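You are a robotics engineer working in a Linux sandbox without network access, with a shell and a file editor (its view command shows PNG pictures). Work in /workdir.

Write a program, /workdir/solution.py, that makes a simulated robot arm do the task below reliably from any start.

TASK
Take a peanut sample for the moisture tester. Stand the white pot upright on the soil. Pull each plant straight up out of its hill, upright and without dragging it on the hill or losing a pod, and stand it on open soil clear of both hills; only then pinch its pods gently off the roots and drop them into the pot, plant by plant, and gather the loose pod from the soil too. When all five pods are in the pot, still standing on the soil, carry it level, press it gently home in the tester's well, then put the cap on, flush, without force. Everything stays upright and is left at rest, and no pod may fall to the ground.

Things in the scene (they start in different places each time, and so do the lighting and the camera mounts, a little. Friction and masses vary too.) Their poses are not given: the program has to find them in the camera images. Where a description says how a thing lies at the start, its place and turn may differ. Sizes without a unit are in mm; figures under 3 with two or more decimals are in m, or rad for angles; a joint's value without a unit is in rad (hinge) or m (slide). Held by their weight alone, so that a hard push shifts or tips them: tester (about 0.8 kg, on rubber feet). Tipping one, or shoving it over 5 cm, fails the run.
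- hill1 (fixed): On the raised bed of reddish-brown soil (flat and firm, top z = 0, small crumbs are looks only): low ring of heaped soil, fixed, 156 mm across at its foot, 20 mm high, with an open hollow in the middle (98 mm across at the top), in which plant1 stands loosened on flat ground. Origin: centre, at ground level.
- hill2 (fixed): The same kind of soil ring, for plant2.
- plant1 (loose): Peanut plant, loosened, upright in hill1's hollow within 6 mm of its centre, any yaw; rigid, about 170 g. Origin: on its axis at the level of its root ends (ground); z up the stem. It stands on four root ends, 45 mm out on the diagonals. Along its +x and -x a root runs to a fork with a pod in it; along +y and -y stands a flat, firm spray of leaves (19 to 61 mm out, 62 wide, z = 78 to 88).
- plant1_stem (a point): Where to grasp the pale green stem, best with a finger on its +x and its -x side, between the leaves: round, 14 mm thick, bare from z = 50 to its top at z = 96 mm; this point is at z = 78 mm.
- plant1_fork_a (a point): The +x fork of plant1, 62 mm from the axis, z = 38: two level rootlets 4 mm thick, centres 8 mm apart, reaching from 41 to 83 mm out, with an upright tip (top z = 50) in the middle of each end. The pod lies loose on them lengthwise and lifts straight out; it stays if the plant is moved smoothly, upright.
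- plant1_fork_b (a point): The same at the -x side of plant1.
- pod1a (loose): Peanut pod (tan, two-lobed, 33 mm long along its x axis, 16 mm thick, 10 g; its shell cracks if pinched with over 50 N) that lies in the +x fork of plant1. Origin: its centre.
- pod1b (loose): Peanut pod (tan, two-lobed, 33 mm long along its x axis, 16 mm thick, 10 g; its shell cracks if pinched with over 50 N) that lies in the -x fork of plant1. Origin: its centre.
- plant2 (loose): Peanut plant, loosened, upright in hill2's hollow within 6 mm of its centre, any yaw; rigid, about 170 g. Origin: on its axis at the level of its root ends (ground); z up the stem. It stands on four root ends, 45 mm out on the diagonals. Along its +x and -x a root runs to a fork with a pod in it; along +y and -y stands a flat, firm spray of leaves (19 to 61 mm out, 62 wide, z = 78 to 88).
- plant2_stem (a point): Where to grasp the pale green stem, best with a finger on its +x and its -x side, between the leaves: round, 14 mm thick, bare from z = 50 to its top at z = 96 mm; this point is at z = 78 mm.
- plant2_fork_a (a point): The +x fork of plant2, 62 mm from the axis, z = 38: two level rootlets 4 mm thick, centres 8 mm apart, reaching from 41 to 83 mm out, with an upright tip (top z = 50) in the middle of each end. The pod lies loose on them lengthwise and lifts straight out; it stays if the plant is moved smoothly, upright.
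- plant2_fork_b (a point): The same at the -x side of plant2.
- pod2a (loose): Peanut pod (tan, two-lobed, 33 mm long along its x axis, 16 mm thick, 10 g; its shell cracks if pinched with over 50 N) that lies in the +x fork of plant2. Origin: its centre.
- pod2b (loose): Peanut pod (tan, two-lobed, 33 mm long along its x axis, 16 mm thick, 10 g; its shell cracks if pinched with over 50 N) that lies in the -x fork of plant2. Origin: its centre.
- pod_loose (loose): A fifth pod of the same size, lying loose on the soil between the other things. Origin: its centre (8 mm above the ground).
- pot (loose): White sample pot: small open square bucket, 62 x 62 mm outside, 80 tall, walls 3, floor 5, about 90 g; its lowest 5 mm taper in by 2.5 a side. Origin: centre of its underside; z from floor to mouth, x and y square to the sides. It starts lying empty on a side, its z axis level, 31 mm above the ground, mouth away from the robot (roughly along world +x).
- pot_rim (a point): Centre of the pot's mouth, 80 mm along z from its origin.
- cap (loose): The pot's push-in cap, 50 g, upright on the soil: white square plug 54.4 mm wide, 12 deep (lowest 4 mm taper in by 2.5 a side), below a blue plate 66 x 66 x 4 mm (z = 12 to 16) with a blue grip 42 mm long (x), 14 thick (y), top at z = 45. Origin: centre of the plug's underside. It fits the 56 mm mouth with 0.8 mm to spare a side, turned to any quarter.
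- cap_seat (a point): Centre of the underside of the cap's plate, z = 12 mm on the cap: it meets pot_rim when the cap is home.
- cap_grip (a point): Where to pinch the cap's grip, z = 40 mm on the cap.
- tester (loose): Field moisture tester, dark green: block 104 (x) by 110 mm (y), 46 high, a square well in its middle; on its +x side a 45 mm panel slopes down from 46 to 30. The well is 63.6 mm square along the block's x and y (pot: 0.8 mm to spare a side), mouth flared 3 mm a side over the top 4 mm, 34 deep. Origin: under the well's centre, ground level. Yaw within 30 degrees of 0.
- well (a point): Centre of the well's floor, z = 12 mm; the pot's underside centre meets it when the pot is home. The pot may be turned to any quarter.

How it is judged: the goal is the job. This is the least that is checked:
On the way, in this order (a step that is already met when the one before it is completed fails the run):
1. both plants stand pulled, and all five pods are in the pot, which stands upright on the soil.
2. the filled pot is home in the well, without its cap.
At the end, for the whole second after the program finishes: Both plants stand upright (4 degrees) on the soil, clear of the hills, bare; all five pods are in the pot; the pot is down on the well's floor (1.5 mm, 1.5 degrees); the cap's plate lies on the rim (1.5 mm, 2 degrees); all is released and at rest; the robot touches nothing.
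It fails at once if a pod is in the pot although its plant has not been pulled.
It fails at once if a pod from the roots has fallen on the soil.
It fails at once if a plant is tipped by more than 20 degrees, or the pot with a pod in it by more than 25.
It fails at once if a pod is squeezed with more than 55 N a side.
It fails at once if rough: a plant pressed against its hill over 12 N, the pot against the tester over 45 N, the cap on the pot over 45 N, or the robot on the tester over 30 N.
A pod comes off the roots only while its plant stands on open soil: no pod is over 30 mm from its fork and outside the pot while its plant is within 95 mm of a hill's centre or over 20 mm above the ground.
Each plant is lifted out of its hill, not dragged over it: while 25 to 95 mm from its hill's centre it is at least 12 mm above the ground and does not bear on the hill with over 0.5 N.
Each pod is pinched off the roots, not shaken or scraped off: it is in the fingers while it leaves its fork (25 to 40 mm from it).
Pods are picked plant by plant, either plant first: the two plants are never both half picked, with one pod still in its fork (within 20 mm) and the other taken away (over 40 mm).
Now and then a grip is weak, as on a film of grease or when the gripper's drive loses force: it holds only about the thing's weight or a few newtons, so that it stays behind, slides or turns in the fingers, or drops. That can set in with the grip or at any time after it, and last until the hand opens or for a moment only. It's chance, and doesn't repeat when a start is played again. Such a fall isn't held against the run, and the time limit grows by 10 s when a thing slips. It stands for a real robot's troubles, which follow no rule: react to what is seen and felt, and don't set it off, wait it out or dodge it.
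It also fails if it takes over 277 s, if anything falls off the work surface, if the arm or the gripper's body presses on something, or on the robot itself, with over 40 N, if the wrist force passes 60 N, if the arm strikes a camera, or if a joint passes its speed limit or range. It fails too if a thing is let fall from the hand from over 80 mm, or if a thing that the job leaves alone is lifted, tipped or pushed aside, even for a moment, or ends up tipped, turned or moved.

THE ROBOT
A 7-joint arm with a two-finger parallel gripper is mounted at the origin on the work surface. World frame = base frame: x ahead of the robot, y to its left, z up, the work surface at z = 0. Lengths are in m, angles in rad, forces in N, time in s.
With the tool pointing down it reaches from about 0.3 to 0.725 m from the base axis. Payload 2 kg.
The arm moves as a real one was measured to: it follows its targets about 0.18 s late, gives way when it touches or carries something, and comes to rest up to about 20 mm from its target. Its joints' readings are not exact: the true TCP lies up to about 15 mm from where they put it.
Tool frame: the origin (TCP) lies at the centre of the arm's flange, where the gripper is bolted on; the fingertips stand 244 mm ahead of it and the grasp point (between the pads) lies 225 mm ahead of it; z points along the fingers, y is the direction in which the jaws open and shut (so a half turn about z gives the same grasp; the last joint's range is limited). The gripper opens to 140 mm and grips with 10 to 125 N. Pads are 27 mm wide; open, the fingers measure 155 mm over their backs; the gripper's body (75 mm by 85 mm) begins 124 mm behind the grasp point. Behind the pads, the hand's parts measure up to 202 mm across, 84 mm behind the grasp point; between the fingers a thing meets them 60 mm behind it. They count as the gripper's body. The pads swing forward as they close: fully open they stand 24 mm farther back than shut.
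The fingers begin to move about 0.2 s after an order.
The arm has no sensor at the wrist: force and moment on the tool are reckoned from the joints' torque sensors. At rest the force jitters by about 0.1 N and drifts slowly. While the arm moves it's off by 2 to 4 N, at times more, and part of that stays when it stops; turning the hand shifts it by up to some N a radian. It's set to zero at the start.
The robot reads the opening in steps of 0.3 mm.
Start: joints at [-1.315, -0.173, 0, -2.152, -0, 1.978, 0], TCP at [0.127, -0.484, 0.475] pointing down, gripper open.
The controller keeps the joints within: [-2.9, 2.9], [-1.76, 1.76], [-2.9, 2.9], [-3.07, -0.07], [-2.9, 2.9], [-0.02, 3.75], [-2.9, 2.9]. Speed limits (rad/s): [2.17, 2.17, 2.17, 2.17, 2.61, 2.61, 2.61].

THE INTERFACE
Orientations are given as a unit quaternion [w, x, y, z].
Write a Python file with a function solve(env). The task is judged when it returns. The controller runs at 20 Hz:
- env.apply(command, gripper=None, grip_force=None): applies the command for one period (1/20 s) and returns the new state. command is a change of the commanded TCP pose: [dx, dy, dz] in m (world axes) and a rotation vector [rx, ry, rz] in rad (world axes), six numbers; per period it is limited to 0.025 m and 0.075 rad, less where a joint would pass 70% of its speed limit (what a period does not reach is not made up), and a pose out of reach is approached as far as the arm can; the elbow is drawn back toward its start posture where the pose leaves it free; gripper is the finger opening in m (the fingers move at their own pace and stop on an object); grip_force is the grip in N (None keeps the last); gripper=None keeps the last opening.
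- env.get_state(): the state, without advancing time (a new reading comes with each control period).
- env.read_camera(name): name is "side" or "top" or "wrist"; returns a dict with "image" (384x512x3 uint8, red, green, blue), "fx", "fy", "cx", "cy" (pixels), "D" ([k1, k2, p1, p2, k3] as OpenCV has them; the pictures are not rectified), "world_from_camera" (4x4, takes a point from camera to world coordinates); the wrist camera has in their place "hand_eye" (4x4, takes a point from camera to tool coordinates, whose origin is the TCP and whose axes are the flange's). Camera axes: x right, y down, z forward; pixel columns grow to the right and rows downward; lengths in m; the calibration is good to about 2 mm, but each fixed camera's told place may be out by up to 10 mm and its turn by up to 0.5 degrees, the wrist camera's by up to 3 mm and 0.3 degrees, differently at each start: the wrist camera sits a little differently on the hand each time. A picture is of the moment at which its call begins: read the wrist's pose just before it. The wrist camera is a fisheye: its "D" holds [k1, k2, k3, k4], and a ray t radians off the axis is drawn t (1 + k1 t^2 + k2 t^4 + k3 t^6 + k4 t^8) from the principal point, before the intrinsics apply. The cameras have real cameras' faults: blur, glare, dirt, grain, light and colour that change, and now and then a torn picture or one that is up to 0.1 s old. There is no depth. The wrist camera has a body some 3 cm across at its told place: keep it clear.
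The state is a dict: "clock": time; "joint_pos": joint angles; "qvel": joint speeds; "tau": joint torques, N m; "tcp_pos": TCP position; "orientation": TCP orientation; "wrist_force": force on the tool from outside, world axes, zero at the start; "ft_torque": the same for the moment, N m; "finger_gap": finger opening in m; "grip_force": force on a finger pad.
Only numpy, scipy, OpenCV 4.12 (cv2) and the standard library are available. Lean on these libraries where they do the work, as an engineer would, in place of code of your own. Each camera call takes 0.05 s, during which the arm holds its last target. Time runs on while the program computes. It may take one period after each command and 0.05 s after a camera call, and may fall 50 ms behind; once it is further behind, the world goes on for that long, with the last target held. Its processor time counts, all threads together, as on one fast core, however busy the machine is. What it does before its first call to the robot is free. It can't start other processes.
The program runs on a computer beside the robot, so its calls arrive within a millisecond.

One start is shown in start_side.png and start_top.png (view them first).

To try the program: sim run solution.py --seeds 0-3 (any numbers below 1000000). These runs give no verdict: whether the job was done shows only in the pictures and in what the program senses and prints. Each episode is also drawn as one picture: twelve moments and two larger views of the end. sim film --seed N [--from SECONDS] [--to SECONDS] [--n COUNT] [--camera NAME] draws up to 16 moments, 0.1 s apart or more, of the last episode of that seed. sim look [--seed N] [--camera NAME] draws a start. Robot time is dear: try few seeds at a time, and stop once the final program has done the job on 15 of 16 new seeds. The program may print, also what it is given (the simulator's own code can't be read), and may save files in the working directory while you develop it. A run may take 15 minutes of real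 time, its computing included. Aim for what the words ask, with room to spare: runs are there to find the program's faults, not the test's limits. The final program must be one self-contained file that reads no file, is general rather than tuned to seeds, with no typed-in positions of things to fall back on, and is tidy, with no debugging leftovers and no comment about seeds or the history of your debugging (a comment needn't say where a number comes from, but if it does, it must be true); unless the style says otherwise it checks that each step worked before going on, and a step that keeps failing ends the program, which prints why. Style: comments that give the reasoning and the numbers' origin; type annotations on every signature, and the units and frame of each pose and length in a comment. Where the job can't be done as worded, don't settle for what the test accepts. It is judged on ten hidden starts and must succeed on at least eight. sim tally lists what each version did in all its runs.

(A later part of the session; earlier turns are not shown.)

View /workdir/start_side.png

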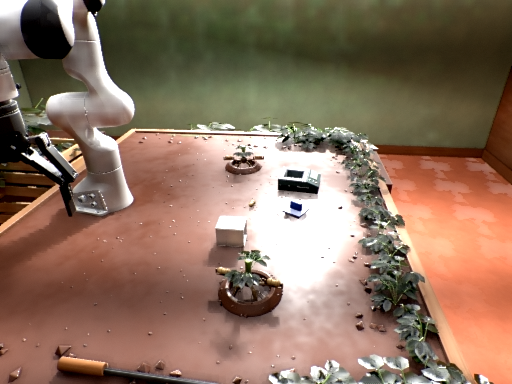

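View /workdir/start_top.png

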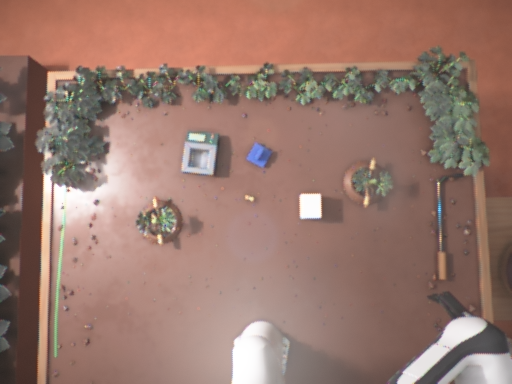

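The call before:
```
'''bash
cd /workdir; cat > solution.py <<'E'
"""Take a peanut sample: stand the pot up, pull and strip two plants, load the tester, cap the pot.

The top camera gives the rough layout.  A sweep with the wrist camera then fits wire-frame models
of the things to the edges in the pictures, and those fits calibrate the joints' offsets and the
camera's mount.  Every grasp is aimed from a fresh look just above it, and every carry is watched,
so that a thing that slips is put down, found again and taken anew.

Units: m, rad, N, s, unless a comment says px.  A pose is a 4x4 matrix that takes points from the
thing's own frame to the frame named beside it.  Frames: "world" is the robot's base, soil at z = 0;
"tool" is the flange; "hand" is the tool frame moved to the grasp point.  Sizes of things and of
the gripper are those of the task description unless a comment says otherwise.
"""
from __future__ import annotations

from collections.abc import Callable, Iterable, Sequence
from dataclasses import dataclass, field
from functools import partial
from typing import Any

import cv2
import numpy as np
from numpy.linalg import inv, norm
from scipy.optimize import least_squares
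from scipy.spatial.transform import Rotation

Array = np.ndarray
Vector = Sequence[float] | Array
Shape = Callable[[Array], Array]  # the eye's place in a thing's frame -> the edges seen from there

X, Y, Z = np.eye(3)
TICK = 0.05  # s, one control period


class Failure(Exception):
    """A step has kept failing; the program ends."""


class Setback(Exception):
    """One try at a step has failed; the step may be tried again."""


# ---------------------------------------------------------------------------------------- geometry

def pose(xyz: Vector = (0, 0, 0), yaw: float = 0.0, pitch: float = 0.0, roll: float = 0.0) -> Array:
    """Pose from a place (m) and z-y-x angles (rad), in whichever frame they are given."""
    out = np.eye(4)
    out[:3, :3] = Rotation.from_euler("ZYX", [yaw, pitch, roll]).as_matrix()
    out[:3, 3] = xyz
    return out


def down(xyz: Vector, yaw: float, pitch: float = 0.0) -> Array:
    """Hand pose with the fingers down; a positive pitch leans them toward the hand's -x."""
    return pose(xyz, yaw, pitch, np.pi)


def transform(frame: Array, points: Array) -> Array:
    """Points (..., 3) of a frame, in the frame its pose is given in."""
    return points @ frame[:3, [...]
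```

                          rectangle(0.031, 0.062, 0.076), rectangle(0, 0.062, 0.076)])


def clearance(points: Array, things: Iterable[Thing]) -> Array:
    """Distance (m) from each world point to the nearest thing; negative inside one."""
    least = np.full(points.shape[:-1], np.inf)
    for thing in things:
        local = transform(inv(upright(thing.place)), points)
        for x, half_x, half_y, radius, top in thing.blocks:
            out = np.abs(local[..., :2] - (x, 0)) - (half_x, half_y)
            beside = norm(np.maximum(out, 0), axis=-1) + np.minimum(out.max(-1), 0) - radius
            above = local[..., 2] - top
            least = np.minimum(least, np.where(above > 0, np.hypot(np.maximum(beside, 0), above), beside))
    return least


def hand_room(hand: Array, gap: float, things: Iterable[Thing]) -> float:
    """Least distance (m) from the fingers to the things, on the last 60 mm of the way to a world hand pose."""
    points = transform(hand @ inv(HAND), np.vstack(finger_parts(gap)))
    return float(clearance(points - np.linspace(0, 0.06, 4)[:, None, None] * hand[:3, 2], things).min())


def open_soil(nearest: float) -> Array:
    """World points (m) on the bed where the arm works well, from nearest (m) to the base outward."""
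    x, y = np.meshgrid(np.arange(0.2, 0.64, 0.02), np.arange(-0.46, 0.47, 0.02))
    keep = (np.hypot(x, y) >= nearest) & (np.hypot(x, y) <= 0.62)
    return np.c_[x[keep], y[keep], np.zeros(keep.sum())]


def rough_layout(view: View) -> dict[str, Array]:
    """World poses, good to some 20 mm, of the large things in the top view (3.4 mm a px)."""
    rows, columns = view.valid.shape
    world = view.ground(np.stack(np.meshgrid(np.arange(float(columns)), np.arange(rows)), -1), 0.04)[..., :2]
    # Things lie within the arm's reach; beyond it the bed is lined with other plants and tools.
    free = ((np.abs(norm(world, axis=2) - 0.515) < 0.245) & (np.abs(world[..., 0] - 0.48) < 0.26)
            & (np.abs(world[..., 1]) < 0.57)).astype(np.float32)
    # Colours are taken against the soil round about, which cancels glare and tint.
    local = cv2.GaussianBlur(view.image, (0, 0), 0.8) - cv2.medianBlur(view.image.astype(np.uint8), 71)
    red, green, blue = cv2.split(local)

    def under(pixel: Array, z: float) -> Array:
        return pose(view.ground(pixel, z) * (1, 1, 0))

    def claim(name: str, place: Array, radius: float, middle: Vector = (0, 0, 0)) -> None:
        found[name] = place
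        free[norm(world - transform(place, np.array(middle))[:2], axis=2) < radius] = 0

    found: dict[str, Array] = {}
    claim("cap", under(peaks(cv2.blur(blue - (red + green) / 2, (15, 15)) * free, 1, 1)[0], 0.02), 0.06)
    testers = [search([view], tester_shape, turns(under(pixel, 0.046), 0.55, 0.11), 0.04, 0.005, 1.0)[0]
               for pixel in peaks(cv2.blur(green - red, (33, 33)) * free, 4, 30)]
    claim("tester", max(testers, key=lambda fit: fit.quality).place, 0.09, 0.02 * X)
    solid_white = cv2.erode(cv2.blur(blue + green, (3, 3)), np.ones((11, 11)))
    claim("pot", under(peaks(cv2.blur(solid_white, (7, 7)) * free, 1, 1)[0], 0.062), 0.065)
    leafy = norm(local - cv2.GaussianBlur(local, (0, 0), 2.5), axis=2) + np.abs(green - red) / 2
    for name, pixel in zip(("plant 1", "plant 2"), peaks(cv2.GaussianBlur(leafy * free, (0, 0), 9) * free, 2, 36)):
        found[name] = under(pixel, 0.06)
    return found


def find_pod(views: Sequence[View], things: Iterable[Thing]) -> Fit:
    """The likeliest pod on the soil in some wrist views, outside the known things."""
    cell = 0.002  # m a px of a map of the bed, with columns along world y and rows along x
    to_world = np.array([[0, cell, 0.15], [cell, 0, -0.65], [0, 0, 0.008], [0, 0, 1]])
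    size, hulls = (650, 325), [hull for thing in things for hull in thing.corners()]
    views = [View(view.image, view.matrix, view.camera, view.valid.copy()) for view in views]
    total, count = np.zeros(size[::-1], np.float32), np.zeros(size[::-1], np.float32)
    for view in views:
        for hull in hulls:
            view.hide(hull)
        warp = partial(cv2.warpPerspective, M=view.matrix @ inv(view.camera)[:3] @ to_world, dsize=size,
                       flags=cv2.INTER_LINEAR | cv2.WARP_INVERSE_MAP)
        tan, valid = warp(view.image @ np.float32(TAN)), warp(view.valid.astype(np.float32))
        near, far = (cv2.GaussianBlur(tan * valid, (0, 0), blur) / (cv2.GaussianBlur(valid, (0, 0), blur) + 1e-6)
                     for blur in (2.5, 7))
        total += (near - far) * valid
        count += valid
    fits = []
    for pixel in peaks(total / (count + 0.5), 5, 12):
        place = pose((to_world @ np.r_[pixel, 1])[:3])
        showing = sorted((view for view in views if shows(view, place)), key=lambda view: apart(view.camera, place))
        if showing:
            fits.append(locate(showing[:2], pod_shape, turns(place, np.pi / 2, 0.26), 0.007))
    return max(fits, key=lambda fit: fit.quality, default=Fit(np.eye(4), 0.0))


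def shows(view: View, place: Array) -> bool:
    """Whether a world pose's origin is in sight."""
    return bool(cv2.remap(view.valid, view.project(place[:3, 3]).astype(np.float32)[None, None], None,
                          cv2.INTER_NEAREST)[0, 0])


# ----------------------------------------------------------------------------------------- the job

TRAVEL = 0.13  # m, world z of the hand: the fingertips and a pod clear the 96 mm stems by 15 mm
SURVEY = 0.22  # m, world z of the hand for wide views
SURE = 0.4  # a fit this good is trusted from one view
FAIR = 0.25  # a fit below this is no better than a fit to clutter
TRIES = 4


@dataclass
class Grip:
    """How a thing is held."""
    hands: Sequence[Array]  # hand poses that would do, in the thing's frame
    width: float  # m, of the thing between the pads
    opening: float  # m, on the way in and out
    force: float  # N
    weight: float  # N


def quarters(z: float, which: Iterable[int]) -> list[Array]:
    """Hand poses pointing down at height z (m) on a thing's axis, at some quarter turns, in its frame."""
    return [down(Z * z, k * np.pi / 2) for k in which]


STEM_GRIP = Grip(quarters(0.078, (1, 3)), 0.014, 0.04, 50.0, 1.7)
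# The fingertips, 19 mm past the grasp point, end 8 mm below a pod's centre in a fork and 5.5 mm
# below it on the soil; 15 N is far below what cracks a shell and far above what 10 g needs.
FORK_GRIP = Grip(quarters(0.011, (0, 2)), 0.016, 0.034, 15.0, 0.1)
SOIL_GRIP = Grip(quarters(0.0135, (0, 2)), 0.016, 0.036, 15.0, 0.1)
# The fingertips end at z = 46 mm on the pot, 12 mm above the tester when the pot is home.
POT_GRIP = Grip(quarters(0.062, range(4)), 0.062, 0.084, 40.0, 1.4)
LYING_GRIP = Grip(quarters(0.044, (0, 2)), 0.062, 0.08, 40.0, 0.9)
CAP_GRIP = Grip(quarters(0.04, (0, 2)), 0.014, 0.036, 40.0, 0.5)


class Job:
    def __init__(self, env: Any) -> None:
        self.arm = Arm(env)
        self.eyes = Eyes(self.arm)
        rough = rough_layout(self.eyes.top())
        self.pot = Thing("pot", lying_pot_shape, LYING_POT_BLOCKS, rough["pot"])
        self.cap = Thing("cap", turned_cap_shape, CAP_BLOCKS, rough["cap"])
        self.tester = Thing("tester", tester_shape, TESTER_BLOCKS, rough["tester"])
        self.plants = [Thing(name, plant_shape, PLANT_BLOCKS, rough[name]) for name in ("plant 1", "plant 2")]
        self.things = [self.cap, self.tester, self.pot, *self.plants]  # all that is in the way
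        self.hills: list[Thing] = []
        self.held = np.eye(4)  # pose of the thing in the hand, in the hand frame

    def run(self) -> None:
        loose = self.survey()
        self.attempt("stand the pot up", self.stand_pot)
        for plant in sorted(self.plants, key=lambda plant: apart(plant.place, self.pot.place)):
            self.attempt(f"pull {plant.name}", partial(self.pull, plant))
            self.strip(plant)
        self.attempt("gather the loose pod", partial(self.gather, loose))
        self.attempt("put the pot in the tester", self.load_tester)
        self.attempt("put the cap on", self.put_cap_on)

    def attempt(self, what: str, step: Callable[[], None]) -> None:
        """Try a step until it works; after a setback, let go and draw back first."""
        for _ in range(TRIES):
            try:
                step()
            except Setback as setback:
                print(f"{self.arm.state['clock']:.1f} s: setback, {setback}")
                self.arm.halt()
                self.let_go(min(self.arm.gap + 0.02, WIDE))
            else:
                print(f"{self.arm.state['clock']:.1f} s: done, {what}")
                return
        raise Failure(f"could not {what} in {TRIES} tries")

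    def others(self, *left_out: Thing) -> list[Thing]:
        return [thing for thing in self.things if thing not in left_out]

    # ------------------------------------------------------------------------------------ looking

    def look_from(self, hand: Array) -> View:
        """A wrist view from a world hand pose, with the empty fingers opened out of the way."""
        if self.arm.goal[2, 3] < TRAVEL - 0.01:
            self.arm.move(at_height(self.arm.goal, TRAVEL))
        self.arm.opening = WIDE
        self.arm.move(hand)
        self.arm.settle(0.004)
        return self.eyes.wrist()

    def look_over(self, place: Array, z: float, turn: float = 0.0, aside: float = 0.0) -> View:
        """A view of a world pose from a hand at height z (m), turned (rad) and moved aside (m)."""
        radius = norm(place[:2, 3])
        side, radius = bearing(place) + aside / radius, np.clip(radius, 0.36, 0.63)
        return self.look_from(down((radius * np.cos(side), radius * np.sin(side), z), side + turn))

    def measure(self, thing: Thing, view: View, fit: Callable[[Sequence[View]], Fit]) -> None:
        """Update a thing's pose from a view; glare moves with the camera, so add views if in doubt."""
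        views = [view]
        found = fit(views)
        for aside in (0.09, -0.09):
            if found.quality < SURE:
                views.append(self.look_over(thing.place, TRAVEL + 0.02, -6 * aside, aside))
                found = max(fit(views[-1:]), fit(views), found, key=lambda each: each.quality)
        if found.quality < FAIR:
            raise Setback(f"the {thing.name} is not to be seen where it should be")
        thing.place = found.place

    def survey(self) -> Thing:
        """Sweep over the things, calibrate on them, and return the loose pod."""
        order = sorted(self.things, key=lambda thing: bearing(thing.place))
        views = [self.look_over(thing.place, SURVEY) for thing in order]
        own = dict(zip(order, views))
        # A low, turned view tells a tilt of the hand from a shift of the things.
        views.append(self.look_over(self.cap.place, TRAVEL - 0.01, 0.9))
        views.append(self.look_over(self.pot.place, TRAVEL, -0.4))
        self.eyes.find_mount(views[1::2])

        sightings, shift = [], np.zeros(3)
        for thing in self.things:
            # The cap comes first and cannot be mistaken; its shift corrects the top camera for the rest.
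            start = nudged(thing.place, shift)
            turn = {self.tester: 0.2, self.pot: 1.1}.get(thing, np.pi / 2)
            fit = partial(locate, shape=thing.shape, starts=turns(start, turn),
                          reach=0.045 if thing is self.cap else 0.025, height=0.008)
            self.measure(thing, own[thing], fit)
            if thing is self.cap:
                shift = (thing.place - start)[:3, 3] * (1, 1, 0)
            for view in views:
                if shows(view, thing.place) and apart(view.camera, thing.place) < 0.3:
                    seen = locate([view], thing.shape, [thing.place], 0.012, height=0.008)
                    if seen.quality > SURE:
                        sightings.append((view, thing, match(view, thing.shape, seen.place, 2.5)))
        if len(sightings) < 4:
            raise Failure("too few clear views to calibrate the arm")
        self.eyes.calibrate(sightings)
        self.eyes.relay(views)
        for thing in self.things:
            thing.place = locate([own[thing]], thing.shape, [upright(thing.place)], 0.01).place

        pod = Thing("loose pod", pod_shape, POD_BLOCKS, np.eye(4), 0.008)
        self.hills = [Thing("hill", None, HILL_BLOCKS, plant.place) for plant in self.plants]
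        self.things += self.hills
        pod.place = find_pod(views, self.things).place
        self.things.append(pod)
        return pod

    # ----------------------------------------------------------------------------------- handling

    def blocked(self) -> Callable[[], None]:
        """A watch that ends a move when the hand runs onto something; the force is up to 4 N off."""
        zero = self.arm.lift

        def watch() -> None:
            if self.arm.lift - zero > 10:
                raise Setback("the hand met something on its way down")
        return watch

    def choose(self, thing: Thing, grip: Grip, obstacles: Sequence[Thing]) -> Array:
        """The hand pose (thing's frame) with room for the fingers, and then the least turn of the wrist."""
        def merit(local: Array) -> float:
            hand = thing.place @ local
            return (min(hand_room(hand, grip.opening, obstacles), 0.012)
                    - 0.001 * abs(wrap(yaw_of(hand) - bearing(hand))))

        for local in sorted(grip.hands, key=merit, reverse=True):
            if reachable(thing.place @ local):
                return local
        raise Failure(f"the {thing.name} is out of reach")

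    def aim(self, thing: Thing, local: Array, reach: float = 0.008, turn: float = 0.07) -> None:
        """Measure a thing from just above its grasp, where the arm's remaining errors are the same."""
        hand = thing.place @ local
        view = self.look_from(down((*hand[:2, 3], max(TRAVEL, hand[2, 3] + 0.055)), yaw_of(hand)))
        self.measure(thing, view, partial(locate, shape=thing.shape, starts=turns(thing.place, turn), reach=reach))

    def grasp(self, thing: Thing, local: Array, grip: Grip) -> None:
        """Come in along the fingers to a hand pose (thing's frame) and close on the thing."""
        hand = thing.place @ local
        self.arm.opening = grip.opening
        self.arm.move(nudged(hand, -hand[:3, 2] * max(0.05, (TRAVEL - 0.01 - hand[2, 3]) / -hand[2, 2])))
        self.arm.settle(0.002)
        while self.arm.gap > grip.opening + 0.01:
            self.arm.wait(TICK)
        watch = self.blocked()
        self.arm.move(hand, speed=0.13, watch=watch)
        self.arm.settle(watch=watch)
        self.arm.close(grip.width, grip.force)
        if abs(self.arm.gap - grip.width) > 0.005:
            raise Setback(f"the fingers closed to {self.arm.gap * 1000:.0f} mm on the {thing.name}")
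        self.held = inv(self.arm.hand()) @ thing.place
        self.held[1, 3] = inv(local)[1, 3]  # the jaws centre it
        self.arm.weight = grip.weight

    def let_go(self, opening: float) -> None:
        """Open to an opening (m) and draw back along the fingers to the travelling height."""
        self.arm.release(opening)
        hand = self.arm.goal
        self.arm.move(nudged(hand, -hand[:3, 2] * max(0.045, (TRAVEL - hand[2, 3]) / -hand[2, 2])), speed=0.2)

    def feel(self, thing: Thing, grip: Grip) -> None:
        """Raise a setback if the fingers have shut because the thing has left them."""
        if self.arm.gap < grip.width - 0.006:
            thing.place = self.arm.hand() @ self.held
            raise Setback(f"the {thing.name} slipped out of the fingers")

    def see_held(self, thing: Thing, still: bool) -> Array:
        """Pose (hand frame) of the thing in the hand, as the camera sees it.

        Between flat pads it can only slide downward and swing about the jaws' axis.  A change
        must be clearly better than none, since the background behind its edges keeps changing.
        """
        view = self.eyes.wrist(still)
        hand = view.camera @ inv(self.eyes.mount) @ HAND
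        slides = -np.arange(0, 0.04, 0.002)[:, None] * Z
        best, top = self.held, scan([view], thing.shape, hand @ self.held, slides[:1])[0] + 0.08
        for swing in spread(0.2, 0.067):
            place = hand @ pose(pitch=swing) @ self.held
            scores = scan([view], thing.shape, place, slides)
            if scores.max() > top:
                best, top = inv(hand) @ nudged(place, slides[scores.argmax()]), scores.max()
        return best

    def carry(self, thing: Thing, grip: Grip, place: Array, speed: float, spin: float = 0.8) -> None:
        """Bring the thing in the hand to a world pose, looking at it four times a second."""
        looked = self.arm.state["clock"]

        def check(still: bool) -> None:
            change = difference(self.see_held(thing, still), self.held)
            if norm(change[:3]) > 0.005 or norm(change[3:]) > 0.1:
                self.held = nudged(self.held, change[:3], change[3:])
                raise Setback(f"the {thing.name} slid in the fingers")

        def watch() -> None:
            nonlocal looked
            self.feel(thing, grip)
            if self.arm.state["clock"] > looked + 0.3:
                check(False)
                looked = self.arm.state["clock"]

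        try:
            self.arm.move(place @ inv(self.held), speed, spin, watch)
            self.arm.settle(0.002, partial(self.feel, thing, grip))
            check(True)
        finally:
            thing.place = self.arm.hand() @ self.held

    def set_down(self, thing: Thing, grip: Grip) -> None:
        """Lower the thing in the hand until it stands on the soil, and let go."""
        self.arm.move(nudged(self.arm.goal, Z * (0.008 - (self.arm.goal @ self.held)[2, 3])), speed=0.08)
        self.arm.press(self.arm.goal[2, 3] - 0.02, 3.0)
        thing.place = upright(self.arm.hand() @ self.held)
        self.let_go(grip.opening)

    # ------------------------------------------------------------------------------------ the pot

    def plan_standing(self) -> tuple[Array, Array] | None:
        """A slanted hand pose on the lying pot (its frame) and a world pose to stand it at, if any.

        The hand turns a quarter with the pot, so it starts leaning one way and ends leaning the other.
        """
        others = self.others(self.pot)
        spots = open_soil(0.4)
        spots = spots[clearance(spots, others) > 0.085]
        # The filled pot is the worst thing to drop, so its way to the tester should be short and open.
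        ways = spots + np.linspace(0, 1, 12)[:, None, None] * (self.tester.place[:3, 3] - spots)
        cost = (norm(spots - self.tester.place[:3, 3], axis=1)
                + 0.35 * sum(norm(spots - hill.place[:3, 3], axis=1) for hill in self.hills)
                + 5 * np.maximum(0.06 - clearance(ways, self.others(self.pot, self.tester)).min(0), 0)
                + 2 * np.maximum(0.17 - clearance(spots, self.hills), 0))
        for lean in (0.78, 0.62):
            local = down((0.002, 0, 0.033), 0, lean)
            hand = self.pot.place @ local
            if not (hand_room(hand, LYING_GRIP.opening, others) > 0.01 and reachable(hand)
                    and reachable(nudged(hand, -0.12 * hand[:3, 2]))):
                continue
            for spot in spots[np.argsort(cost)[:40]]:
                for turn in (0, 0.5, -0.5, 1.0, -1.0):
                    place = pose(spot, np.arctan2(spot[1], spot[0]) + turn)
                    end = place @ inv(LYING) @ local
                    if (hand_room(end, LYING_GRIP.opening, others) > 0.02 and reachable(end)
                            and reachable(nudged(end, -0.13 * end[:3, 2]))):
                        return local, place
        return None

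    def find_pot(self) -> None:
        """Find the pot, standing or lying, near where it was last."""
        near = self.pot.place
        views = [self.look_over(near, SURVEY - 0.04, -4 * aside, aside) for aside in (-0.06, 0.06)]
        standing = locate(views, pot_shape, turns(upright(near), np.pi / 4, 0.1), 0.06)
        lying = locate(views, lying_pot_shape, turns(upright(near), np.pi / 2, 0.1), 0.06)
        best = max(standing, lying, key=lambda fit: fit.quality)
        if best.quality < FAIR:
            raise Setback("the pot is not to be found")
        self.pot.place = best.place
        self.pot.shape, self.pot.blocks = ((pot_shape, POT_BLOCKS) if best is standing
                                           else (lying_pot_shape, LYING_POT_BLOCKS))

    def stand_pot(self) -> None:
        if self.pot.shape is lying_pot_shape and self.plan_standing() is None:
            self.shift_pot()
        plan = self.plan_standing()
        if plan is None:
            raise Setback("there is no room to turn the pot")
        local, place = plan
        self.aim(self.pot, local)
        self.grasp(self.pot, local, LYING_GRIP)
        watch = partial(self.feel, self.pot, LYING_GRIP)
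        end = place @ inv(LYING) @ local
        self.arm.move(at_height(self.arm.goal, 0.16), 0.2, watch=watch)
        self.arm.move(at_height(end, 0.16), 0.3, 0.9, watch)
        self.arm.move(nudged(end, 0.015 * Z), 0.2, watch=watch)
        self.arm.settle(0.002, watch)
        self.held = self.held @ LYING
        self.pot.shape, self.pot.blocks = pot_shape, POT_BLOCKS
        self.set_down(self.pot, LYING_GRIP)
        self.aim(self.pot, self.choose(self.pot, POT_GRIP, []), 0.012)

    def shift_pot(self) -> None:
        """Take the lying pot from above and lay it on open soil, mouth outward, where it can be turned."""
        others = self.others(self.pot)
        spots = open_soil(0.4)
        spots = spots[norm(spots, axis=1) < 0.48]
        outward = spots / norm(spots, axis=1, keepdims=True)
        room = np.minimum(clearance(spots, others), clearance(spots + 0.07 * outward, others) + 0.02)
        spot = spots[np.argmax(np.minimum(room, 0.11) - 0.05 * norm(spots - self.pot.place[:3, 3], axis=1))]
        place = pose(spot, np.arctan2(spot[1], spot[0]))
        local = self.choose(self.pot, LYING_GRIP, others)
        self.aim(self.pot, local)
        self.grasp(self.pot, local, LYING_GRIP)
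        watch = partial(self.feel, self.pot, LYING_GRIP)
        self.arm.move(at_height(self.arm.goal, 0.16), 0.2, watch=watch)
        self.arm.move(at_height(place @ local, 0.16), 0.3, watch=watch)
        self.arm.move(at_height(place @ local, 0.07), 0.2, watch=watch)
        self.set_down(self.pot, LYING_GRIP)

    # --------------------------------------------------------------------------- plants and pods

    def plan_plant(self, plant: Thing) -> tuple[Array, float]:
        """A world pose on open soil for a plant, and the height (m) to carry it at.

        Lifted 36 mm its roots clear a hill by 16 mm, and a slip only sets it on its feet again.
        """
        others = self.others(plant)
        spots = open_soil(0.37)
        spots = spots[clearance(spots, others) > 0.105]
        lane = np.linspace(self.pot.place[:3, 3], self.tester.place[:3, 3], 8)
        cost = (norm(spots - plant.place[:3, 3], axis=1) + 0.3 * norm(spots - self.pot.place[:3, 3], axis=1)
                + 3 * np.maximum(0.15 - norm(spots[:, None] - lane, axis=2).min(1), 0)
                + 3 * np.maximum(0.13 - clearance(spots, [self.pot]), 0))
        start = upright(plant.place)
        for height in (0.036, 0.062, 0.112):
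            for spot in spots[np.argsort(cost)]:
                place = pose(spot, yaw_of(start))
                way = arc_between(start @ down(Z * height, 0), place @ down(Z * height, 0), np.linspace(0.1, 1, 16))
                points = np.array([transform(upright(at, height), PLANT_POINTS) for at in way])
                if clearance(points, others).min() > 0.012:
                    return place, height
        raise Failure(f"there is no open soil for {plant.name}")

    def pull(self, plant: Thing) -> None:
        local = self.choose(plant, STEM_GRIP, self.others(plant))
        self.aim(plant, local)
        place, height = self.plan_plant(plant)
        self.grasp(plant, local, STEM_GRIP)
        self.carry(plant, STEM_GRIP, upright(plant.place, height), 0.07)
        self.carry(plant, STEM_GRIP, at_height(place, height), 0.15)
        self.set_down(plant, STEM_GRIP)

    def strip(self, plant: Thing) -> None:
        for fork, left in ((0, (1,)), (1, ())):
            pod = Thing("pod", pod_shape, POD_BLOCKS, plant.place @ FORKS[fork], 0.008)
            self.attempt(f"pick pod {fork + 1} of {plant.name}", partial(self.gather, pod, plant))
            plant.shape = partial(plant_shape, pods=left)

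    def gather(self, pod: Thing, plant: Thing | None = None) -> None:
        """Take a pod from its fork or from the soil and put it in the pot."""
        grip = FORK_GRIP if plant else SOIL_GRIP
        local = self.choose(pod, grip, self.others(pod, plant))
        self.aim(pod, local)
        self.grasp(pod, local, grip)
        watch = partial(self.feel, pod, grip)
        self.arm.move(at_height(self.arm.goal, TRAVEL), 0.13, watch=watch)
        # Square to the pot the open fingers have 7 mm a side; their tips go 25 mm into it.
        hand = min((self.pot.place @ local for local in quarters(0.074, range(4))),
                   key=lambda hand: abs(wrap(yaw_of(hand) - bearing(hand))))
        self.arm.move(at_height(hand, TRAVEL), 0.35, watch=watch)
        self.arm.settle(0.002, watch)
        self.arm.move(hand, 0.13, watch=self.blocked())
        self.arm.settle(0.003)
        self.let_go(0.026)
        if pod in self.things:
            self.things.remove(pod)

    # ------------------------------------------------------------------------ the tester and cap

    def insert(self, thing: Thing, seat: Array, force: float) -> None:
        """Press the thing in the hand down to a world pose with a force (N), rocking it if it sticks."""
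        for wiggle in (0.0, 0.02):
            self.arm.press((seat @ inv(self.held))[2, 3] - 0.008, force, wiggle)
            thing.place = self.arm.hand() @ self.held
            if thing.place[2, 3] - seat[2, 3] < 0.003:
                return
        raise Setback(f"the {thing.name} stuck {(thing.place[2, 3] - seat[2, 3]) * 1000:.0f} mm short of home")

    def seat_for(self, base: Array, z: float) -> Array:
        """World pose z (m) above a base pose for the thing in the hand, at the quarter easiest on the wrist."""
        seats = [base @ pose(Z * z, k * np.pi / 2) for k in range(4)]
        return min(seats, key=lambda seat: abs(wrap(yaw_of(seat @ inv(self.held)) - bearing(seat))))

    def true_up(self, thing: Thing) -> None:
        """Measure closely how the thing sits along the pads; the jaws have squared it otherwise."""
        view = self.eyes.wrist()
        hand = view.camera @ inv(self.eyes.mount) @ HAND
        view.camera = inv(hand) @ view.camera
        fit = refine([view], thing.shape, self.held, (0.002, 0.001, 0.0007, 0.002, 0.005, 0.015))
        if fit.quality > SURE:
            self.held = fit.place

    def load_tester(self) -> None:
        self.aim(self.tester, inv(self.tester.place) @ min(
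            (self.tester.place @ local for local in quarters(0.075, range(4))),
            key=lambda hand: abs(wrap(yaw_of(hand) - bearing(hand)))))
        local = self.choose(self.pot, POT_GRIP, self.others(self.pot))
        self.aim(self.pot, local)
        self.grasp(self.pot, local, POT_GRIP)
        seat = self.seat_for(upright(self.tester.place), 0.012)
        way = np.linspace(self.pot.place[:3, 3], seat[:3, 3], 12) * (1, 1, 0) + 0.062 * Z
        height = 0.062 if clearance(way, self.plants).min() > 0.065 else 0.112
        self.carry(self.pot, POT_GRIP, upright(self.pot.place, height), 0.1)
        self.carry(self.pot, POT_GRIP, at_height(seat, height), 0.2)
        self.true_up(self.pot)
        self.arm.move(at_height(seat, 0.053) @ inv(self.held), 0.1)
        self.arm.settle()
        self.insert(self.pot, seat, 9.0)
        self.let_go(POT_GRIP.opening)

    def put_cap_on(self) -> None:
        self.aim(self.pot, inv(self.pot.place) @ self.arm.goal @ pose(0.05 * Z), 0.003, 0.0)
        local = self.choose(self.cap, CAP_GRIP, self.others(self.cap))
        self.aim(self.cap, local)
        self.grasp(self.cap, local, CAP_GRIP)
        seat = self.seat_for(upright(self.pot.place, 0.012), 0.068)
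        self.cap.shape = cap_shape
        self.carry(self.cap, CAP_GRIP, upright(self.cap.place, 0.112), 0.15)
        self.carry(self.cap, CAP_GRIP, at_height(seat, 0.112), 0.25)
        self.true_up(self.cap)
        self.arm.move(at_height(seat, 0.098) @ inv(self.held), 0.1)
        self.arm.settle()
        self.insert(self.cap, seat, 7.0)
        self.let_go(CAP_GRIP.opening)
        self.arm.settle(0.004)
        self.eyes.wrist()


def solve(env: Any) -> None:
    cv2.setNumThreads(1)  # all threads' time counts, so more of them gain nothing
    try:
        Job(env).run()
    except (Failure, Setback) as failure:
        print(f"Stopped: {failure}")
E
cat > dev/wrap.py <<'E'

# ---- dev recorder (appended to a copy of the solution)
import pickle as _pk, time as _tm, traceback as _tb, os as _os
np.set_printoptions(precision=1,suppress=True,linewidth=170)
_R=dict(views=[],fits=[],steps=[],top=None,ev=[]); _J={}
def _clk(): return _J['arm'].state['clock'] if 'arm' in _J else 0
def _ps(T): return '%s y%.1f t%.1f'%(T[:3,3]*1e3,np.degrees(yaw_of(T)),np.degrees(tilt_of(T)))
def _log(m): _R['ev'].append('%6.1f %s'%(_clk(),m))
def _hook(o,n,after):
    f=getattr(o,n) if not isinstance(o,dict) else o[n]
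    def g(*a,**k):
        t=_clk(); c=_tm.process_time()
        r=f(*a,**k); after(r,a,k,t,_tm.process_time()-c); return r
    (o.__setitem__(n,g) if isinstance(o,dict) else setattr(o,n,g))
def _step(r,a,k,t,c): s=a[0]; _J['arm']=s; _R['steps'].append((s.state,s.goal,s.opening))
_hook(Arm,'step',_step)
def _view(v,a,k,t,c): v.idx=len(_R['views']); _R['views'].append(dict(t=_clk(),image=v.image.astype(np.uint8),camera=v.camera,valid=v.valid.copy(),joints=v.joints,gap=a[0].arm.gap))
_hook(Eyes,'wrist',_view)
_hook(Eyes,'top',lambda v,a,k,t,c:_R.update(top=(v.image.astype(np.uint8),v.matrix,v.camera)))
def _name(s): return (s.func.__name__,s.keywords) if isinstance(s,partial) else (s.__name__,{})
def _loc(f,a,k,t,c):
    vs=a[0]; sh=a[1] if len(a)>1 else k['shape']; ids=[getattr(v,'idx',-1) for v in vs]
    _R['fits'].append((_clk(),ids,[v.camera for v in vs],_name(sh),f.place,f.quality)); _log('  locate %s v%s %s q%.2f cpu%.2f'%(_name(sh)[0],ids,_ps(f.place),f.quality,c))
_hook(globals(),'locate',_loc)
def _err(s): d=difference(s.hand(),s.goal); return '%s %s'%(d[:3]*1e3,np.degrees(d[3:]))
_hook(Arm,'settle',lambda r,a,k,t,c:_log('settle%s %.2fs %s'%(a[1:2],_clk()-t,_err(a[0]))) if len(a)<2 or _clk()-t>1 else None)
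_hook(Arm,'close',lambda r,a,k,t,c:_log('close gap %.1f F %.1f %s'%(a[0].gap*1e3,a[0].state['grip_force'],_err(a[0]))))
_hook(Arm,'press',lambda r,a,k,t,c:_log('press %.1fs thing %s'%(_clk()-t,_ps(a[0].hand()@_J['job'].held))))
_hook(Eyes,'calibrate',lambda r,a,k,t,c:_log('calib n%d %s cpu%.2f'%(len(a[1]),a[0].arm.offsets*1e3,c)))
_hook(Eyes,'find_mount',lambda r,a,k,t,c:_log('mount %s cpu%.2f'%(a[0].mount[:3,3]*1e3,c)))
_hook(Job,'__init__',lambda r,a,k,t,c:(_J.update(job=a[0]),_log('init cpu%.2f '%c+' '.join('%s%s'%(x.name,x.place[:2,3]*1e3) for x in a[0].things))))
_hook(Job,'grasp',lambda r,a,k,t,c:_log('grasp %s held %s'%(a[1].name,_ps(a[0].held))))
_hook(Job,'true_up',lambda r,a,k,t,c:_log('true_up held %s'%(_ps(a[0].held))))
_hook(Job,'see_held',lambda r,a,k,t,c:_log('see_held v%d %s cpu%.2f'%(len(_R['views'])-1,_ps(r),c)) if r is not a[0].held else None)
_hook(Job,'plan_standing',lambda r,a,k,t,c:_log('plan_standing %s cpu%.2f'%(r and (_ps(r[0]),_ps(r[1])),c)))
_hook(Job,'plan_plant',lambda r,a,k,t,c:_log('plan_plant %s h%.3f cpu%.2f'%(_ps(r[0]),r[1],c)))
_print=print
def print(m): _log('## '+m); _print(m)
_solve=solve
def solve(env):
    try: _solve(INJECT(env) if 'INJECT' in globals() else env)
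    except Exception: _print(_tb.format_exc())
    finally:
        tag='%08d'%(_tm.time()*1000%1e8); _print('REC',tag)
        open(f'data/r_{tag}.txt','w').write('\n'.join(_R['ev'])+'\n'); _pk.dump(_R,open(f'data/r_{tag}.pkl','wb'))
E
cat > dev/go.sh <<'E'
#!/bin/bash
# usage: go.sh seeds [extra.py]
cd /workdir; cat solution.py dev/wrap.py $2 > dev/cur.py; sim run dev/cur.py --seeds $1 > data/last.txt 2>&1
awk '/^seed [0-9]+:/{s=$2; sub(":","",s)} /REC/{system("mv data/r_"$2".txt data/s"s".txt; mv data/r_"$2".pkl data/s"s".pkl")}' data/last.txt
grep -v REC data/last.txt
E
chmod +x dev/go.sh
cat > dev/t_layout.py <<'E'
import sys,time,pickle; sys.path[:0]=['.','dev']
from solution import *; from mos import *
np.set_printoptions(precision=2,suppress=True,linewidth=150); cv2.setNumThreads(1)
top=pickle.load(open('data/e1_0.pkl','rb'))['top']; K=intrinsics(top); ims=[]
for s in range(40):
    im=cv2.undistort(cv2.imread(f'looks/top_{s}.png')[...,::-1].copy(),K,top['D']); v=View(im.astype(np.float32),K,top['world_from_camera'],np.ones((384,512),np.uint8))
    t0=time.time(); r=rough_layout(v); t1=time.time()
    j=Job.__new__(Job); P=search([v],lying_pot_shape,turns(r['pot'],1.),.012,.003,1.)[0].place
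    j.pot=Thing('pot',lying_pot_shape,LYING_POT_BLOCKS,P); j.cap=Thing('cap',0,CAP_BLOCKS,r['cap']); j.tester=Thing('t',0,TESTER_BLOCKS,r['tester'])
    j.plants=[Thing(n,0,PLANT_BLOCKS,search([v],plant_shape,turns(r[n],1.57),.012,.003,1.)[0].place) for n in('plant 1','plant 2')]; j.hills=[Thing('h',0,HILL_BLOCKS,p.place) for p in j.plants]
    j.things=[j.pot,j.cap,j.tester]+j.plants+j.hills
    def dr(t,c):
        for h in t.corners(): cv2.polylines(im,[v.project(h[4:]).round().astype(np.int32)],True,c)
    for t in j.things[:5]: dr(t,(255,255,0))
    t2=time.time(); plan=j.plan_standing(); msg=''; room=hand_room(P@LYING_GRIP.hands[0],.08,j.others(j.pot))
    if plan is None:
        msg='SHIFT'; j.pot.place=j.staging() if hasattr(j,'staging') else pose((.42,0,0)); dr(j.pot,(255,0,0)); plan=j.plan_standing()
    t3=time.time()
    if plan is None: print(s,'NO PLAN'); ims.append(im[100:330,70:450]); continue
    j.pot.place=plan[1]; j.pot.blocks=POT_BLOCKS; dr(j.pot,(0,0,255)); hs=[]
    for p in sorted(j.plants,key=lambda p:apart(p.place,j.pot.place)):
        pl,h=j.plan_plant(p); a=v.project(p.place[:3,3]); p.place=pl; dr(p,(0,255,0)); hs.append(h); cv2.line(im,tuple(a.astype(int)),tuple(v.project(pl[:3,3]).astype(int)),(0,255,0))
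    print(s,msg,'room %.3f lean %.2f turn %.2f'%(room,tilt_of(plan[0]),yaw_of(plan[1])-bearing(plan[1])),hs,'cpu %.2f %.2f %.2f'%(t1-t0,t3-t2,time.time()-t3))
    ims.append(im[100:330,70:450])
mosaic(ims,'m0.png',5,list(range(40)))
E
export OMP_NUM_THREADS=1 OPENBLAS_NUM_THREADS=1; python3 dev/t_layout.py
```

View /workdir/m0.png

```text
0  room 0.079 lean 0.62 turn 1.00 [0.036, 0.036] cpu 0.89 0.06 0.02
1  room 0.115 lean 0.62 turn 1.00 [0.036, 0.036] cpu 0.79 0.12 0.02
2  room 0.124 lean 0.62 turn 1.00 [0.036, 0.036] cpu 0.68 0.05 0.01
3  room 0.131 lean 0.62 turn 0.50 [0.036, 0.036] cpu 0.68 0.08 0.02
4  room 0.110 lean 0.62 turn -0.50 [0.036, 0.036] cpu 0.69 0.11 0.02
5  room 0.105 lean 0.62 turn 1.00 [0.036, 0.036] cpu 0.67 0.09 0.02
6  room 0.065 lean 0.62 turn 0.50 [0.036, 0.036] cpu 0.69 0.09 0.02
7  room 0.052 lean 0.62 turn 1.00 [0.036, 0.036] cpu 0.44 0.09 0.02
8  room 0.072 lean 0.78 turn 1.00 [0.036, 0.036] cpu 0.68 0.08 0.02
9  room 0.106 lean 0.78 turn 0.50 [0.036, 0.036] cpu 0.69 0.05 0.02
10 SHIFT room 0.066 lean 0.78 turn 0.50 [0.036, 0.036] cpu 0.61 0.11 0.02
11  room 0.086 lean 0.62 turn 1.00 [0.036, 0.036] cpu 0.68 0.11 0.02
12 SHIFT room 0.009 lean 0.78 turn 1.00 [0.036, 0.036] cpu 0.66 0.06 0.01
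13  room 0.100 lean 0.62 turn 1.00 [0.036, 0.036] cpu 0.55 0.12 0.03
14  room 0.058 lean 0.62 turn 0.50 [0.036, 0.036] cpu 0.70 0.04 0.02
15 SHIFT room 0.086 lean 0.78 turn 0.50 [0.036, 0.036] cpu 0.63 0.09 0.02
16  room 0.083 lean 0.62 turn 1.00 [0.036, 0.036] cpu 0.75 0.12 0.02
17 SHIFT room 0.094 lean 0.78 turn -0.50 [0.036, 0.036] cpu 0.71 0.10 0.02
18 SHIFT room 0.047 lean 0.78 turn 1.00 [0.036, 0.036] cpu 0.65 0.13 0.02
19 SHIFT room 0.019 lean 0.78 turn 0.50 [0.036, 0.112] cpu 0.66 0.06 1.41
20 SHIFT room 0.036 lean 0.78 turn 1.00 [0.036, 0.036] cpu 0.70 0.09 0.02
21  room 0.017 lean 0.78 turn 1.00 [0.036, 0.036] cpu 0.67 0.10 0.03
22  room 0.077 lean 0.62 turn 0.50 [0.036, 0.036] cpu 0.71 0.10 0.02
23 SHIFT room 0.061 lean 0.78 turn 1.00 [0.036, 0.036] cpu 0.72 0.11 0.02
24 SHIFT room 0.092 lean 0.78 turn 1.00 [0.036, 0.036] cpu 0.68 0.12 0.02
25  room 0.099 lean 0.62 turn 0.50 [0.036, 0.036] cpu 0.64 0.08 0.02
26 SHIFT room 0.090 lean 0.78 turn 0.50 [0.036, 0.036] cpu 0.65 0.12 0.02
27 SHIFT room 0.059 lean 0.78 turn 1.00 [0.036, 0.036] cpu 0.72 0.17 0.02
28  room 0.044 lean 0.62 turn 1.00 [0.036, 0.036] cpu 0.58 0.10 0.02
29 SHIFT room 0.088 lean 0.62 turn 1.00 [0.036, 0.036] cpu 0.58 0.12 0.02
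30  room 0.075 lean 0.62 turn 0.50 [0.036, 0.036] cpu 0.61 0.07 0.02
31  room 0.064 lean 0.62 turn 1.00 [0.036, 0.036] cpu 0.61 0.12 0.02
32 SHIFT room 0.067 lean 0.78 turn 1.00 [0.036, 0.036] cpu 0.62 0.14 0.02
33  room 0.101 lean 0.62 turn 0.50 [0.036, 0.036] cpu 0.59 0.08 0.02
34 SHIFT room 0.000 lean 0.78 turn 0.50 [0.036, 0.036] cpu 0.67 0.10 0.01
35  room 0.062 lean 0.62 turn 1.00 [0.036, 0.036] cpu 0.64 0.10 0.02
36  room 0.036 lean 0.62 turn 1.00 [0.036, 0.036] cpu 0.74 0.09 0.02
37  room 0.124 lean 0.78 turn 0.50 [0.036, 0.036] cpu 0.72 0.06 0.02
38 SHIFT room 0.044 lean 0.78 turn 0.50 [0.036, 0.036] cpu 0.65 0.10 0.02
39  room 0.113 lean 0.62 turn 1.00 [0.036, 0.036] cpu 0.64 0.09 0.02
```

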